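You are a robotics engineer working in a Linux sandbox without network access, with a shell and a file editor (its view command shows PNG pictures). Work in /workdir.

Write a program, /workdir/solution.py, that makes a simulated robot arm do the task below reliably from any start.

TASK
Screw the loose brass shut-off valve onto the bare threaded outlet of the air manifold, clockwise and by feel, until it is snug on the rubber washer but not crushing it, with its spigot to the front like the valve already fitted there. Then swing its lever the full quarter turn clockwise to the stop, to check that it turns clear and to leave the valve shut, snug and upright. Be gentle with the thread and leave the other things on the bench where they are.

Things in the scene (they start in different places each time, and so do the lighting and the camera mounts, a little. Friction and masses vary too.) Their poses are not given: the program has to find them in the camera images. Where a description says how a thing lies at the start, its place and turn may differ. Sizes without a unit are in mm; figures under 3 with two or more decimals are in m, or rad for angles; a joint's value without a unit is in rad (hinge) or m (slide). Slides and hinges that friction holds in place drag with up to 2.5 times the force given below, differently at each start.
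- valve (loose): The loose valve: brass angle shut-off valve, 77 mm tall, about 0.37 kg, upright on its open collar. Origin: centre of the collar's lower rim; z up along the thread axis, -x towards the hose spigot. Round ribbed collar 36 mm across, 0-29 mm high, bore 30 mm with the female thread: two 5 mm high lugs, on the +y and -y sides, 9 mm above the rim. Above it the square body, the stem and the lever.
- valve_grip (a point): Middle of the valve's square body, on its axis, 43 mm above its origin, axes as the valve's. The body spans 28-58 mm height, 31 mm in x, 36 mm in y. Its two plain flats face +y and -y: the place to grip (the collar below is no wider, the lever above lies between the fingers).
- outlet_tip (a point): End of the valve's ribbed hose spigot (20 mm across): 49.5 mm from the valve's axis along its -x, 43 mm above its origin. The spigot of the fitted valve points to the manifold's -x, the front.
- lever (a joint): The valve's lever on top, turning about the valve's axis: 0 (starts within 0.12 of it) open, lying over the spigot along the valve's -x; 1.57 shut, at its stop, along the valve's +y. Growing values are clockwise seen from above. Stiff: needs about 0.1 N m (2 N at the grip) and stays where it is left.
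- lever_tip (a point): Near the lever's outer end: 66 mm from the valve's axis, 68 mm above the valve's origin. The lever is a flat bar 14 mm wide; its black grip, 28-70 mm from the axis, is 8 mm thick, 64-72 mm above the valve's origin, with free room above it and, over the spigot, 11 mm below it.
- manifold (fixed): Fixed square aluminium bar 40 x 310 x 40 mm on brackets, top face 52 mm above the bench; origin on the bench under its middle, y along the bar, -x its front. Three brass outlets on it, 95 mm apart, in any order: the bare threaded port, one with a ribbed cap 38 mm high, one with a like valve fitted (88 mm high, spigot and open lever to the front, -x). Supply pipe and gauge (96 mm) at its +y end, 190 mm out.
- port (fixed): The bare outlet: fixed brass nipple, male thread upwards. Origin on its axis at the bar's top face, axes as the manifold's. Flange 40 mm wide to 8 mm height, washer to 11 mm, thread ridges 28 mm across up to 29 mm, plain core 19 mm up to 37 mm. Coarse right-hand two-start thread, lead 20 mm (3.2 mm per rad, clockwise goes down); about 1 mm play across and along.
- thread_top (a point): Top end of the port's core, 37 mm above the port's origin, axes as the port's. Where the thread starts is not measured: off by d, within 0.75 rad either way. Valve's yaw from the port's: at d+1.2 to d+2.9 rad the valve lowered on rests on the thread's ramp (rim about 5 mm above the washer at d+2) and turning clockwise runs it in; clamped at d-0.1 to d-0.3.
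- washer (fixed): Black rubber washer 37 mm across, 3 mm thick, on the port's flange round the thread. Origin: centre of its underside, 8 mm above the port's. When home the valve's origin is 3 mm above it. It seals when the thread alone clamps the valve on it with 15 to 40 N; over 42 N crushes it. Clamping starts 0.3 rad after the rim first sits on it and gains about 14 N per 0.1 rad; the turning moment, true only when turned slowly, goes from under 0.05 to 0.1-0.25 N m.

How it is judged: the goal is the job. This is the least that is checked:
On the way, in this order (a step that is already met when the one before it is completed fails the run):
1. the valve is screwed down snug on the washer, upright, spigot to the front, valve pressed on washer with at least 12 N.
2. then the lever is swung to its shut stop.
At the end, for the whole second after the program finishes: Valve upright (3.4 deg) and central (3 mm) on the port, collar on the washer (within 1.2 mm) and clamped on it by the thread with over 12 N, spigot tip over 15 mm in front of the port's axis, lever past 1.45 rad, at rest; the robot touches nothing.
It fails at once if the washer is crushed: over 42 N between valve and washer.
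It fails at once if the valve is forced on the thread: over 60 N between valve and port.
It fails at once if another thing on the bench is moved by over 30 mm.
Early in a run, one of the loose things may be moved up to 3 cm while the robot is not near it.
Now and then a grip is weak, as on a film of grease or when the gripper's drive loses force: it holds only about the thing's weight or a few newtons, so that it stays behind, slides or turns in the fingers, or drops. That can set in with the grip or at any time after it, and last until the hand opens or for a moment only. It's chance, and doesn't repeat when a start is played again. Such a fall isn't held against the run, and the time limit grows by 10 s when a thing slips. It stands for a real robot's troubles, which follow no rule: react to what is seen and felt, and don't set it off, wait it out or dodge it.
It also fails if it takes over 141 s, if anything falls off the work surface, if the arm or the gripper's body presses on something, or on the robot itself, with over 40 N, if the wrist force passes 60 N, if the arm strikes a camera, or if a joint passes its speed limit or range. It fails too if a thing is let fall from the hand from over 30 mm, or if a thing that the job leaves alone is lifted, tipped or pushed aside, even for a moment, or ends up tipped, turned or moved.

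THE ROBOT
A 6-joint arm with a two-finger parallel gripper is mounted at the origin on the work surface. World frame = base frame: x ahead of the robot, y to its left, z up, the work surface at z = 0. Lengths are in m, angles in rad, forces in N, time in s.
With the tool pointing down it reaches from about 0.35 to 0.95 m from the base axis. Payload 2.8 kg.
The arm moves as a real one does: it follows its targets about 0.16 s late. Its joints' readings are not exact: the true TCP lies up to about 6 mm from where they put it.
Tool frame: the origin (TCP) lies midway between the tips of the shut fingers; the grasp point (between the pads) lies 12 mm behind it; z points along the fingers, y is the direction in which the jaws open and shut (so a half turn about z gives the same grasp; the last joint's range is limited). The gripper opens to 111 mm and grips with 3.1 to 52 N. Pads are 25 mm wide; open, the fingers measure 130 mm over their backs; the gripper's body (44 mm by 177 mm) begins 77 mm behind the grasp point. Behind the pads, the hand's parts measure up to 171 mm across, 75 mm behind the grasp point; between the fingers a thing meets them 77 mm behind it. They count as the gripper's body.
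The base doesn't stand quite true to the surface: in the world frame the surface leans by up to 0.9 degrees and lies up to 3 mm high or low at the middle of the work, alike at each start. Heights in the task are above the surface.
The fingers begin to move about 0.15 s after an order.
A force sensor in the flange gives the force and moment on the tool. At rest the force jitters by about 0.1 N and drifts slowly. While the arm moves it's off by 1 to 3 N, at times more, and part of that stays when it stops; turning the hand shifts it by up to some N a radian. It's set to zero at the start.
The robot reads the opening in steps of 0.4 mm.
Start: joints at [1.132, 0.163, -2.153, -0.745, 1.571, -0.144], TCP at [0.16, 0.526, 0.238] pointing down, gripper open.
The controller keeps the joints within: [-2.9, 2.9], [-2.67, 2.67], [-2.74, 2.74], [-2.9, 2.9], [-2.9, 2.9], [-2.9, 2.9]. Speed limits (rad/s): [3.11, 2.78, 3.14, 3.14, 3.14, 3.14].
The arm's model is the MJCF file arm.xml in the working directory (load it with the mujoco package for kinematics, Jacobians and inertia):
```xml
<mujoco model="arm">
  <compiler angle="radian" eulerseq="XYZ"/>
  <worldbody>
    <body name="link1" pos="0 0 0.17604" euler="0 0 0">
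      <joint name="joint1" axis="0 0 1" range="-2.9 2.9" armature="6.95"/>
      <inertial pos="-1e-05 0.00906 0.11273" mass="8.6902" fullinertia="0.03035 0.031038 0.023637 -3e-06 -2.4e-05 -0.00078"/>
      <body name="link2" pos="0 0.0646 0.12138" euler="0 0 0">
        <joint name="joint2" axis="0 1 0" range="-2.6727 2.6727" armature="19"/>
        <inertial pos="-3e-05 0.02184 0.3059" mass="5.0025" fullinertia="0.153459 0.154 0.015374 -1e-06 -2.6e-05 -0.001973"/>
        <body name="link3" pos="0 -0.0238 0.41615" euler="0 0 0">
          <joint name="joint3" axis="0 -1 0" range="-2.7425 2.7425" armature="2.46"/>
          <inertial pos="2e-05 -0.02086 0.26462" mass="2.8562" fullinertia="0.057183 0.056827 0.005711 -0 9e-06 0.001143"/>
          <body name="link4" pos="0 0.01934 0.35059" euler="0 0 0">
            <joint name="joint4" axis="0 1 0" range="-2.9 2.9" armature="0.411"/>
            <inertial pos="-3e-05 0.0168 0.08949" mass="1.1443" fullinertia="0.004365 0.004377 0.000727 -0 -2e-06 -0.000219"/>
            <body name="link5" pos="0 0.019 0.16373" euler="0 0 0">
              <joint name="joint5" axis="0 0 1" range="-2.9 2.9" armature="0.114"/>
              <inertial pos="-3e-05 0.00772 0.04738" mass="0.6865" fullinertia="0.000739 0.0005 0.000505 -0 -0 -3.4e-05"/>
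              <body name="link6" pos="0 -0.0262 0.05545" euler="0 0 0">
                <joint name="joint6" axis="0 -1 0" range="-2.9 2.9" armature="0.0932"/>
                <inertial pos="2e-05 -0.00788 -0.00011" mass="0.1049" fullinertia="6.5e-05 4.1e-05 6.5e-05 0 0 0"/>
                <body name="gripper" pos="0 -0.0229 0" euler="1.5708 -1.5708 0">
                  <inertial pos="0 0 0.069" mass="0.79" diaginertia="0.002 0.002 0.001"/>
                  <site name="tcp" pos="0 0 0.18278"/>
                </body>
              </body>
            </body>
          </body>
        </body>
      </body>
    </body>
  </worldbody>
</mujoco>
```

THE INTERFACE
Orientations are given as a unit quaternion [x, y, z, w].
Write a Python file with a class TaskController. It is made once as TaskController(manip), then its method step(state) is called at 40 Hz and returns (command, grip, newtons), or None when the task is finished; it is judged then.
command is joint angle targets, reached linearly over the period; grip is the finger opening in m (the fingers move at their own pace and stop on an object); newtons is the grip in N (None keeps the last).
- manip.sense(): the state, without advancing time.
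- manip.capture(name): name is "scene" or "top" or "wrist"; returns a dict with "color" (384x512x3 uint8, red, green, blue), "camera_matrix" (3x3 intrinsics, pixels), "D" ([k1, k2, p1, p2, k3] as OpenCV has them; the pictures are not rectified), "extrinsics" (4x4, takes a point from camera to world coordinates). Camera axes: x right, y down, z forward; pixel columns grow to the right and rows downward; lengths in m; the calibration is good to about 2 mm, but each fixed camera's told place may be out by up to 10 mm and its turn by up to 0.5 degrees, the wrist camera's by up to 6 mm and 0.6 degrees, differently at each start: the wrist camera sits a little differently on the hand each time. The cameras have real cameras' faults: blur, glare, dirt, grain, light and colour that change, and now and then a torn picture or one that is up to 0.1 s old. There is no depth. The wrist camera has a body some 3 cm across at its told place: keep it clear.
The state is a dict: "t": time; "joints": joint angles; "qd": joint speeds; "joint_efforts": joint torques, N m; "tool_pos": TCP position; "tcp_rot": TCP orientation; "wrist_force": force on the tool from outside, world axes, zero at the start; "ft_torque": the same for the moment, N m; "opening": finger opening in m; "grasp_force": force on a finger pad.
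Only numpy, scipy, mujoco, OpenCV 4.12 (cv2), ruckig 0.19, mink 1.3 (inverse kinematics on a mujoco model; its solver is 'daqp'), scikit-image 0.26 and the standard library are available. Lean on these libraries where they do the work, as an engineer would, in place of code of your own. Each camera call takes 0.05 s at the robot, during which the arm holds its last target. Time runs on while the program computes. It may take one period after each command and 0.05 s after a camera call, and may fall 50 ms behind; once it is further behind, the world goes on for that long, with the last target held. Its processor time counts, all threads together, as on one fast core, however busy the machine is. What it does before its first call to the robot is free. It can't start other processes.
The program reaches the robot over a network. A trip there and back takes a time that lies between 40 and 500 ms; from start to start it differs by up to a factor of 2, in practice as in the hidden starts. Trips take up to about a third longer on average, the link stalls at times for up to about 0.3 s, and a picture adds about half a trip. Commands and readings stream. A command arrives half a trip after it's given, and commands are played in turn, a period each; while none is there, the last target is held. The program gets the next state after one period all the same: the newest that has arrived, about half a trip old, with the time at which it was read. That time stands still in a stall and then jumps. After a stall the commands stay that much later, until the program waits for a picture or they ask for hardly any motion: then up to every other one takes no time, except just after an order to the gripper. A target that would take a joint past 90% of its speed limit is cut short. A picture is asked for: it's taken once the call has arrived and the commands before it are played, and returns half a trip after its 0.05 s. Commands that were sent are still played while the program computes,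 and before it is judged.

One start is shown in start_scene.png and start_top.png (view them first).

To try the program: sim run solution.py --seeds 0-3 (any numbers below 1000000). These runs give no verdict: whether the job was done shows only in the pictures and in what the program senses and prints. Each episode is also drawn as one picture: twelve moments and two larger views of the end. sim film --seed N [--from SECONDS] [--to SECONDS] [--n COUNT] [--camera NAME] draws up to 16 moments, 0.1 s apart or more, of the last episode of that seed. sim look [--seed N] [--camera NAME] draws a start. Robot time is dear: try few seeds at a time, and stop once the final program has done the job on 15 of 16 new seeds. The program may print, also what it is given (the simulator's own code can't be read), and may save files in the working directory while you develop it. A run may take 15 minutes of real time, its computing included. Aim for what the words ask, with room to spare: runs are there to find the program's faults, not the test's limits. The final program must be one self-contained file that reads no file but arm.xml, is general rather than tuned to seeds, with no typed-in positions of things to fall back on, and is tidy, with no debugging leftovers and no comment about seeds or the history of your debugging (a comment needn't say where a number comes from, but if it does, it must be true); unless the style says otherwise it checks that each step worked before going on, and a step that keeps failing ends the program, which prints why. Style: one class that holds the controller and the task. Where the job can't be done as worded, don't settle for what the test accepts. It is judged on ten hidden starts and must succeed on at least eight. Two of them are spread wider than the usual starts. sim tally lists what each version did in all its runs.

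View /workdir/start_scene.png

View /workdir/start_top.png

```bash
cd /workdir; ls -la; cat arm.xml; sim --help; sim run --help; sim look --help; sim film --help; nproc; python -V
```

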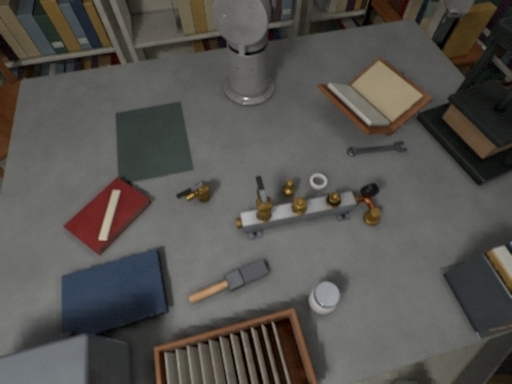

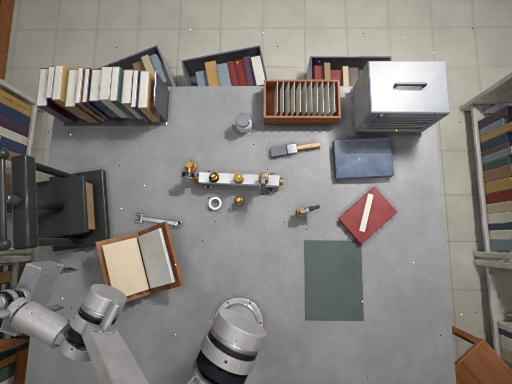

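```text
total 516
drwxr-xr-x  3 agent agent   4096 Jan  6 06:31 .
drwxr-xr-x 23 root  root    4096 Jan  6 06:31 ..
-rw-r--r--  1 agent agent   2086 Jan  1  1970 arm.xml
drwxr-xr-x  2 agent agent   4096 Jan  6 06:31 pics
-rw-r--r--  1 agent agent 260057 Jan  1  1970 start_scene.png
-rw-r--r--  1 agent agent 249098 Jan  1  1970 start_top.png
<mujoco model="arm">
  <compiler angle="radian" eulerseq="XYZ"/>
  <worldbody>
    <body name="link1" pos="0 0 0.17604" euler="0 0 0">
      <joint name="joint1" axis="0 0 1" range="-2.9 2.9" armature="6.95"/>
      <inertial pos="-1e-05 0.00906 0.11273" mass="8.6902" fullinertia="0.03035 0.031038 0.023637 -3e-06 -2.4e-05 -0.00078"/>
      <body name="link2" pos="0 0.0646 0.12138" euler="0 0 0">
        <joint name="joint2" axis="0 1 0" range="-2.6727 2.6727" armature="19"/>
        <inertial pos="-3e-05 0.02184 0.3059" mass="5.0025" fullinertia="0.153459 0.154 0.015374 -1e-06 -2.6e-05 -0.001973"/>
        <body name="link3" pos="0 -0.0238 0.41615" euler="0 0 0">
          <joint name="joint3" axis="0 -1 0" range="-2.7425 2.7425" armature="2.46"/>
          <inertial pos="2e-05 -0.02086 0.26462" mass="2.8562" fullinertia="0.057183 0.056827 0.005711 -0 9e-06 0.001143"/>
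          <body name="link4" pos="0 0.01934 0.35059" euler="0 0 0">
            <joint name="joint4" axis="0 1 0" range="-2.9 2.9" armature="0.411"/>
            <inertial pos="-3e-05 0.0168 0.08949" mass="1.1443" fullinertia="0.004365 0.004377 0.000727 -0 -2e-06 -0.000219"/>
            <body name="link5" pos="0 0.019 0.16373" euler="0 0 0">
              <joint name="joint5" axis="0 0 1" range="-2.9 2.9" armature="0.114"/>
              <inertial pos="-3e-05 0.00772 0.04738" mass="0.6865" fullinertia="0.000739 0.0005 0.000505 -0 -0 -3.4e-05"/>
              <body name="link6" pos="0 -0.0262 0.05545" euler="0 0 0">
                <joint name="joint6" axis="0 -1 0" range="-2.9 2.9" armature="0.0932"/>
                <inertial pos="2e-05 -0.00788 -0.00011" mass="0.1049" fullinertia="6.5e-05 4.1e-05 6.5e-05 0 0 0"/>
                <body name="gripper" pos="0 -0.0229 0" euler="1.5708 -1.5708 0">
                  <inertial pos="0 0 0.069" mass="0.79" diaginertia="0.002 0.002 0.001"/>
                  <site name="tcp" pos="0 0 0.18278"/>
                </body>
              </body>
            </body>
          </body>
        </body>
      </body>
    </body>
  </worldbody>
</mujoco>usage: sim [-h] {run,look,film,tally} ...

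positional arguments:
  {run,look,film,tally}

options:
  -h, --help            show this help message and exit
usage: sim run [-h] [--seeds SEEDS] [--film] program

positional arguments:
  program

options:
  -h, --help     show this help message and exit
  --seeds SEEDS
  --film
usage: sim look [-h] [--seed SEED] [--camera CAMERA]

options:
  -h, --help       show this help message and exit
  --seed SEED
  --camera CAMERA
usage: sim film [-h] [--seed SEED] [--from START] [--to STOP] [--n N]
                [--camera CAMERA]

options:
  -h, --help       show this help message and exit
  --seed SEED
  --from START
  --to STOP
  --n N
  --camera CAMERA
4
Python 3.13.15
```

```bash
cd /workdir; for s in 0 1 2 3 4 5; do sim look --seed $s; done; sim look --seed 0 --camera wrist; ls -la pics; sim tally
```

```text
picture: /workdir/pics/look_1.png
picture: /workdir/pics/look_2.png
picture: /workdir/pics/look_3.png
picture: /workdir/pics/look_4.png
picture: /workdir/pics/look_5.png
picture: /workdir/pics/look_6.png
picture: /workdir/pics/look_7.png
total 1960
drwxr-xr-x 2 agent agent   4096 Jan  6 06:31 .
drwxr-xr-x 3 agent agent   4096 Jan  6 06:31 ..
-rw-r--r-- 1 agent agent 367576 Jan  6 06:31 look_1.png
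-rw-r--r-- 1 agent agent 257933 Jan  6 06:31 look_2.png
-rw-r--r-- 1 agent agent 264050 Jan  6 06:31 look_3.png
-rw-r--r-- 1 agent agent 266868 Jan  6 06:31 look_4.png
-rw-r--r-- 1 agent agent 254829 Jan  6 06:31 look_5.png
-rw-r--r-- 1 agent agent 365360 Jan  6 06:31 look_6.png
-rw-r--r-- 1 agent agent 208474 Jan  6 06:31 look_7.png
no runs yet
```

```bash
cd /workdir; python -c "
import cv2,numpy as np
im=[cv2.imread(f'pics/look_{i}.png') for i in range(1,8)]
print([i.shape for i in im])
cv2.imwrite('m.png',np.vstack([np.hstack(im[0:3]),np.hstack(im[3:6])]))
"
```

View /workdir/m.png

View /workdir/pics/look_7.png

```text
[(384, 512, 3), (384, 512, 3), (384, 512, 3), (384, 512, 3), (384, 512, 3), (384, 512, 3), (384, 512, 3)]
```

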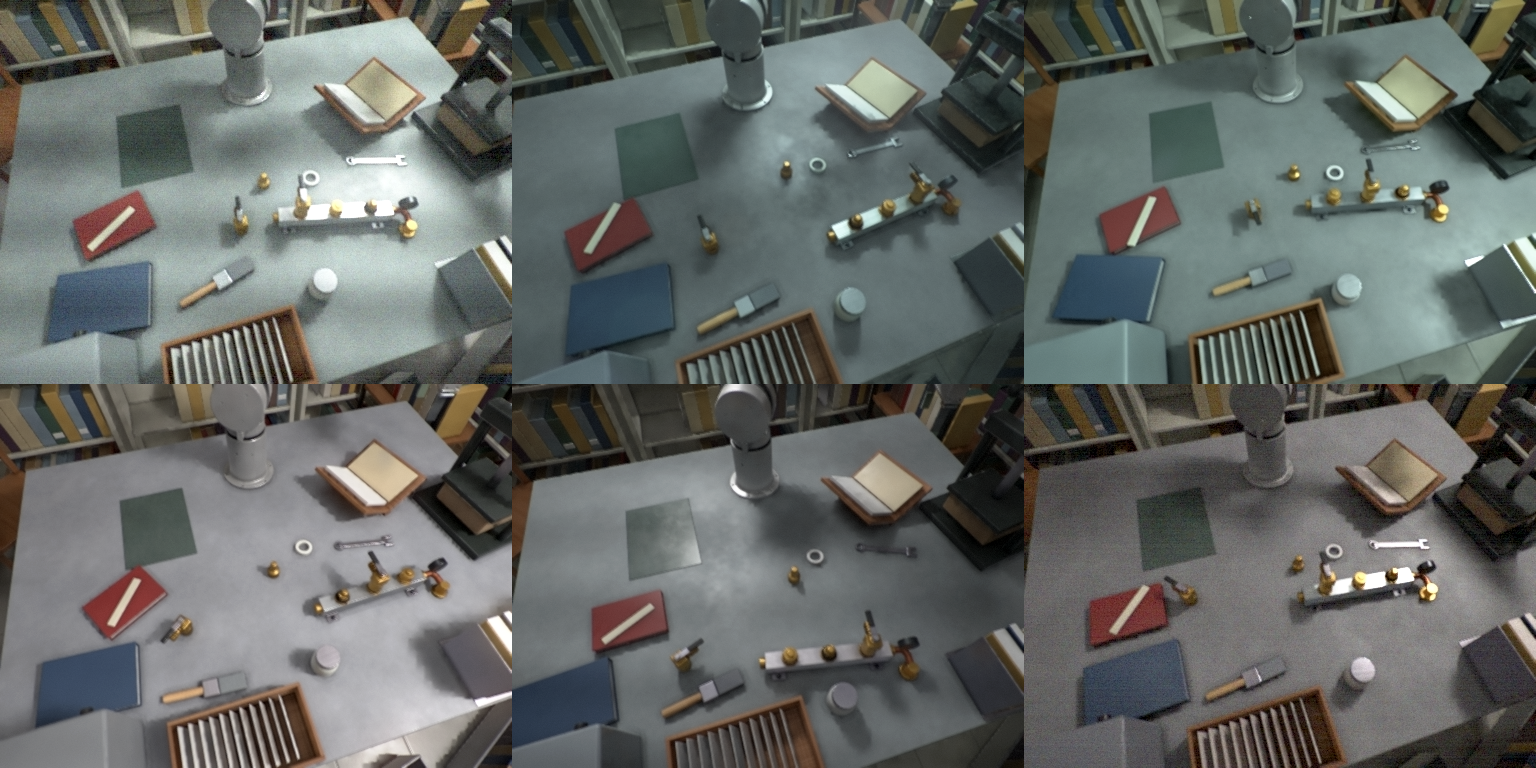

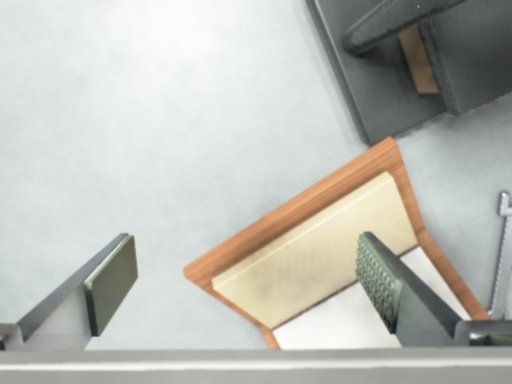

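```bash
mkdir -p /workdir/dev /workdir/data; cd /workdir; cat > dev/explore0.py <<'EOF'
import numpy as np, pickle, time, os
class TaskController:
    def __init__(s, manip):
        s.m=manip
    def step(s, st):
        np.set_printoptions(precision=4,suppress=True)
        print(st)
        d={'st':st}
        for n in ('scene','top','wrist'):
            c=s.m.capture(n); d[n]=c
            print(n,{k:v for k,v in c.items() if k!='color'}, s.m.sense()['t'])
        print(os.getcwd(), [a for a in dir(s.m) if not a.startswith('_')])
        pickle.dump(d,open(f'data/e0_{int(time.time()*1000)}.pkl','wb'))
        return None
EOF
time sim run dev/explore0.py --seeds 0; ls data pics
```

```text
seed 0: ran (2.74 s)
  peaks (forces smoothed over 0.04 s; joint_speed as a share of its limit): {'wrist_N': 0.03, 'joint_speed': 0.0}
  printed:
    {'t': 0.0, 'joints': array([ 1.1316,  0.1631, -2.1538, -0.7445,  1.5708, -0.1444]), 'qd': array([ 0.0008, -0.0006, -0.0014, -0.001 , -0.0015, -0.0002]), 'joint_efforts': array([  0.1064, -22.5877,  16.6535,  -4.3742,   0.007 ,   0.0027]), 'tool_pos': array([0.1596, 0.5259, 0.2378]), 'tcp_rot': array([ 0.8033,  0.5956, -0.0007,  0.0004]), 'wrist_force': array([0., 0., 0.]), 'ft_torque': array([-0.0001, -0.0008,  0.0005]), 'grasp_force': 0.0, 'opening': 0.111}
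    scene {'camera_matrix': array([[309.36 ,   0.   , 262.172],
           [  0.   , 308.936, 195.292],
           [  0.   ,   0.   ,   1.   ]]), 'D': array([0., 0., 0., 0., 0.]), 'extrinsics': array([[ 0.2799,  0.8348, -0.4741,  0.8829],
           [ 0.96  , -0.2474,  0.1311, -0.1894],
           [-0.0079, -0.4918, -0.8706,  0.8097],
           [ 0.    ,  0.    ,  0.    ,  1.    ]])} 0.325
    top {'camera_matrix': array([[312.232,   0.   , 260.212],
           [  0.   , 311.792, 192.116],
           [  0.   ,   0.   ,   1.   ]]), 'D': array([-0.0514,  0.0587, -0.0005,  0.0008, -0.0193]), 'extrinsics': array([[-0.0102, -0.9884,  0.1512,  0.3277],
           [-0.9998,  0.0076, -0.018 , -0.073 ],
           [ 0.0166, -0.1514, -0.9883,  1.2099],
           [ 0.    ,  0.    ,  0.    ,  1.    ]])} 0.7833
    wrist {'camera_matrix': array([[345.92,   0.  , 256.3 ],
           [  0.  , 345.76, 191.82],
           [  0.  ,   0.  ,   1.  ]]), 'D': array([-0.028 ,  0.0185,  0.    ,  0.    ,  0.    ]), 'extrinsics': array([[ 0.9565, -0.2817, -0.0761,  0.1874],
           [-0.2918, -0.924 , -0.2472,  0.5927],
           [-0.0007,  0.2586, -0.966 ,  0.3999],
           [ 0.    ,  0.    ,  0.    ,  1.    ]])} 1.3083
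    /workdir ['IKError', 'capture', 'sense']
1 run
data:
e0_1799217148783.pkl

pics:
look_1.png
look_2.png
look_3.png
look_4.png
look_5.png
look_6.png
look_7.png

real	0m2.698s
user	0m0.012s
sys	0m0.019s
```

```bash
cd /workdir; cat > dev/t0.py <<'EOF'
import pickle,glob,numpy as np,cv2,mujoco
from scipy.spatial.transform import Rotation as R
np.set_printoptions(precision=4,suppress=True)
d=pickle.load(open(glob.glob('data/e0*')[0],'rb'))
st=d['st'];T=np.eye(4);T[:3,:3]=R.from_quat(st['tcp_rot']).as_matrix();T[:3,3]=st['tool_pos']
print(T);print(np.linalg.inv(T)@d['wrist']['extrinsics'])
m=mujoco.MjModel.from_xml_path('arm.xml');dd=mujoco.MjData(m);dd.qpos[:]=st['joints'];mujoco.mj_forward(m,dd);print(dd.site_xpos,dd.site_xmat.reshape(3,3))
def bp(c,uv,z):
    x=cv2.undistortPoints(np.array([[uv]],float),c['camera_matrix'],c['D'])[0,0];E=c['extrinsics'];r=E[:3,:3]@np.r_[x,1];return E[:3,3]+r*(z-E[2,3])/r[2]
for uv in [(240,222),(302,208),(337,208),(372,206),(408,228)]: print(bp(d['scene'],uv,.06))
cv2.imwrite('m.png',cv2.resize(np.hstack([d['scene']['color'][120:300,190:450],d['top']['color'][100:280,110:370]])[...,::-1],None,fx=3,fy=3,interpolation=cv2.INTER_CUBIC))
EOF
python dev/t0.py
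```

View /workdir/m.png

```text
[[ 0.2905  0.9569 -0.0007  0.1596]
 [ 0.9569 -0.2905 -0.0015  0.5259]
 [-0.0016 -0.0002 -1.      0.2378]
 [ 0.      0.      0.      1.    ]]
[[-0.0013 -0.9664 -0.2571  0.0717]
 [ 1.     -0.0011 -0.0008  0.0071]
 [ 0.0004 -0.2571  0.9664 -0.1621]
 [ 0.      0.      0.      1.    ]]
[[0.1596 0.5259 0.2378]] [[ 0.2905  0.9569 -0.0007]
 [ 0.9569 -0.2905 -0.0015]
 [-0.0016 -0.0002 -1.    ]]
[ 0.5362 -0.1558  0.06  ]
[0.5435 0.0161 0.06  ]
[0.5704 0.1071 0.06  ]
[0.5917 0.2007 0.06  ]
[0.6775 0.2617 0.06  ]
```

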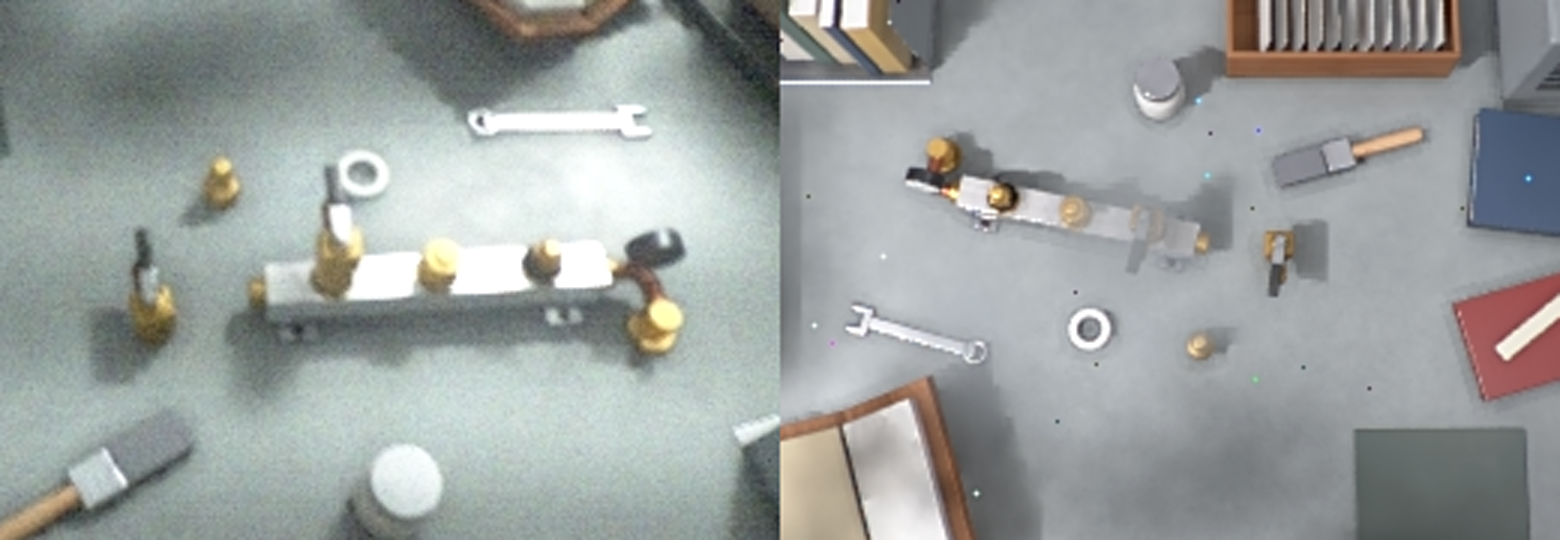

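```bash
cd /workdir; cat > dev/base.py <<'EOF'
import numpy as np, pickle, time, mujoco, mink, ruckig, cv2
from scipy.spatial.transform import Rotation as R
DT=0.025
np.set_printoptions(precision=4,suppress=True,linewidth=150)
def down(yaw): return R.from_euler('z',yaw).as_matrix()@np.diag([1.,-1,-1])
class Base:
    def __init__(s, manip):
        s.m=manip
        s.model=mujoco.MjModel.from_xml_path('arm.xml'); s.cfg=mink.Configuration(s.model)
        s.task=mink.FrameTask('tcp','site',1.0,1.0)
        s.gen=None; s.grip=0.111; s.N=20.; s.log=[]; s.pics=[]; s.tag=''
    def ik(s,p,Rm):
        s.cfg.update(s.q)
        s.task.set_target(mink.SE3.from_rotation_and_translation(mink.SO3.from_matrix(Rm),np.array(p,float)))
        for i in range(10):
            v=mink.solve_ik(s.cfg,[s.task],1.0,'daqp',damping=1e-9); s.cfg.integrate_inplace(v,1.0)
            if np.abs(v).max()<1e-4: break
        return s.cfg.q
    def step(s,st):
        s.st=st
        if s.gen is None:
            s.q=np.array(st['joints']); Rm=R.from_quat(st['tcp_rot']).as_matrix()
            s.x=np.r_[st['tool_pos'],np.arctan2(Rm[1,0],Rm[0,0])]; s.gen=s.run()
        try: next(s.gen)
        except StopIteration:
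            pickle.dump(dict(log=s.log,pics=s.pics),open(f'data/{s.name}_{int(time.time()*1000)}.pkl','wb')); return None
        s.q=s.ik(s.x[:3],down(s.x[3]))
        s.log.append(dict(st,cmd=s.x.copy(),tag=s.tag,grip=s.grip,q=s.q.copy()))
        return s.q,s.grip,s.N
    def move(s,x,v=0.3,w=1.5,until=None):
        x=np.array(x,float); a=s.x.copy(); d=x-a
        L=max(np.linalg.norm(d[:3])/v,abs(d[3])/w,1e-3)
        A=max(np.linalg.norm(d[:3])/0.8,abs(d[3])/4,1e-3)
        inp=ruckig.InputParameter(1); inp.current_position=[0]; inp.target_position=[1]
        inp.max_velocity=[1/L]; inp.max_acceleration=[1/A]; inp.max_jerk=[6/A]
        tr=ruckig.Trajectory(1); ruckig.Ruckig(1).calculate(inp,tr)
        for t in np.arange(DT,tr.duration+DT,DT):
            s.x=a+d*tr.at_time(min(t,tr.duration))[0][0]
            yield
            if until and until(): return True
        return False
    def wait(s,T):
        for i in range(int(T/DT)): yield
    def snap(s,n='wrist'):
        c=s.m.capture(n); c['name']=n; c['st']=s.m.sense(); c['cmd']=s.x.copy(); c['tag']=s.tag; s.pics.append(c); return c
EOF
cat > dev/e1_.py <<'EOF'
class TaskController(Base):
    name='e1'
    def run(s):
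        s.snap('scene'); s.snap('top')
        yield from s.move([.16,.526,.30,1.276])
        yield from s.move([.5,.1,.30,0]); yield from s.wait(.4); s.snap()
        yield from s.move([.5,-.1,.30,0]); yield from s.wait(.4); s.snap()
        V=np.array([.54,-.156]);P=np.array([.592,.2])
        for z,y in [(.16,0),(.16,1.5),(.16,-1.5),(.10,0)]:
            yield from s.move([*V,z,y]); yield from s.wait(.4); s.snap()
        yield from s.move([*V,.2,0])
        for z,y in [(.2,0),(.17,1.8),(.17,-1.3),(.16,0),(.12,1.3),]:
            if z<.15: yield from s.move([*P,.17,y])
            yield from s.move([*P,max(z,.15),y]); yield from s.wait(.4); s.snap()
        yield from s.move([.57,.107,.22,0]); yield from s.wait(.4); s.snap()
        yield from s.move([.545,.016,.17,0]); yield from s.wait(.4); s.snap(); s.snap('scene')
        yield from s.wait(1)
EOF
cat dev/base.py dev/e1_.py > dev/e1.py; time sim run dev/e1.py --seeds 0
cat > dev/mont.py <<'EOF'
import pickle,sys,glob,cv2,numpy as np
d=pickle.load(open(sorted(glob.glob(f'data/{sys.argv[1]}_*'))[-1],'rb'))
im=[p['color'][...,::-1] for p in d['pics'] if p['name']=='wrist']
while len(im)%4: im.append(im[0]*0)
cv2.imwrite('m.png',np.vstack([np.hstack(im[i:i+4]) for i in range(0,len(im),4)]))
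EOF
python dev/mont.py e1
```

View /workdir/m.png

```text
seed 0: ran (39.33 s)
  peaks (forces smoothed over 0.04 s; joint_speed as a share of its limit): {'wrist_N': 1.12, 'joint_speed': 0.48}
seed 0 drawn, picture: /workdir/pics/film_2_0.png
1 run

real	0m28.173s
user	0m0.029s
sys	0m0.000s
```

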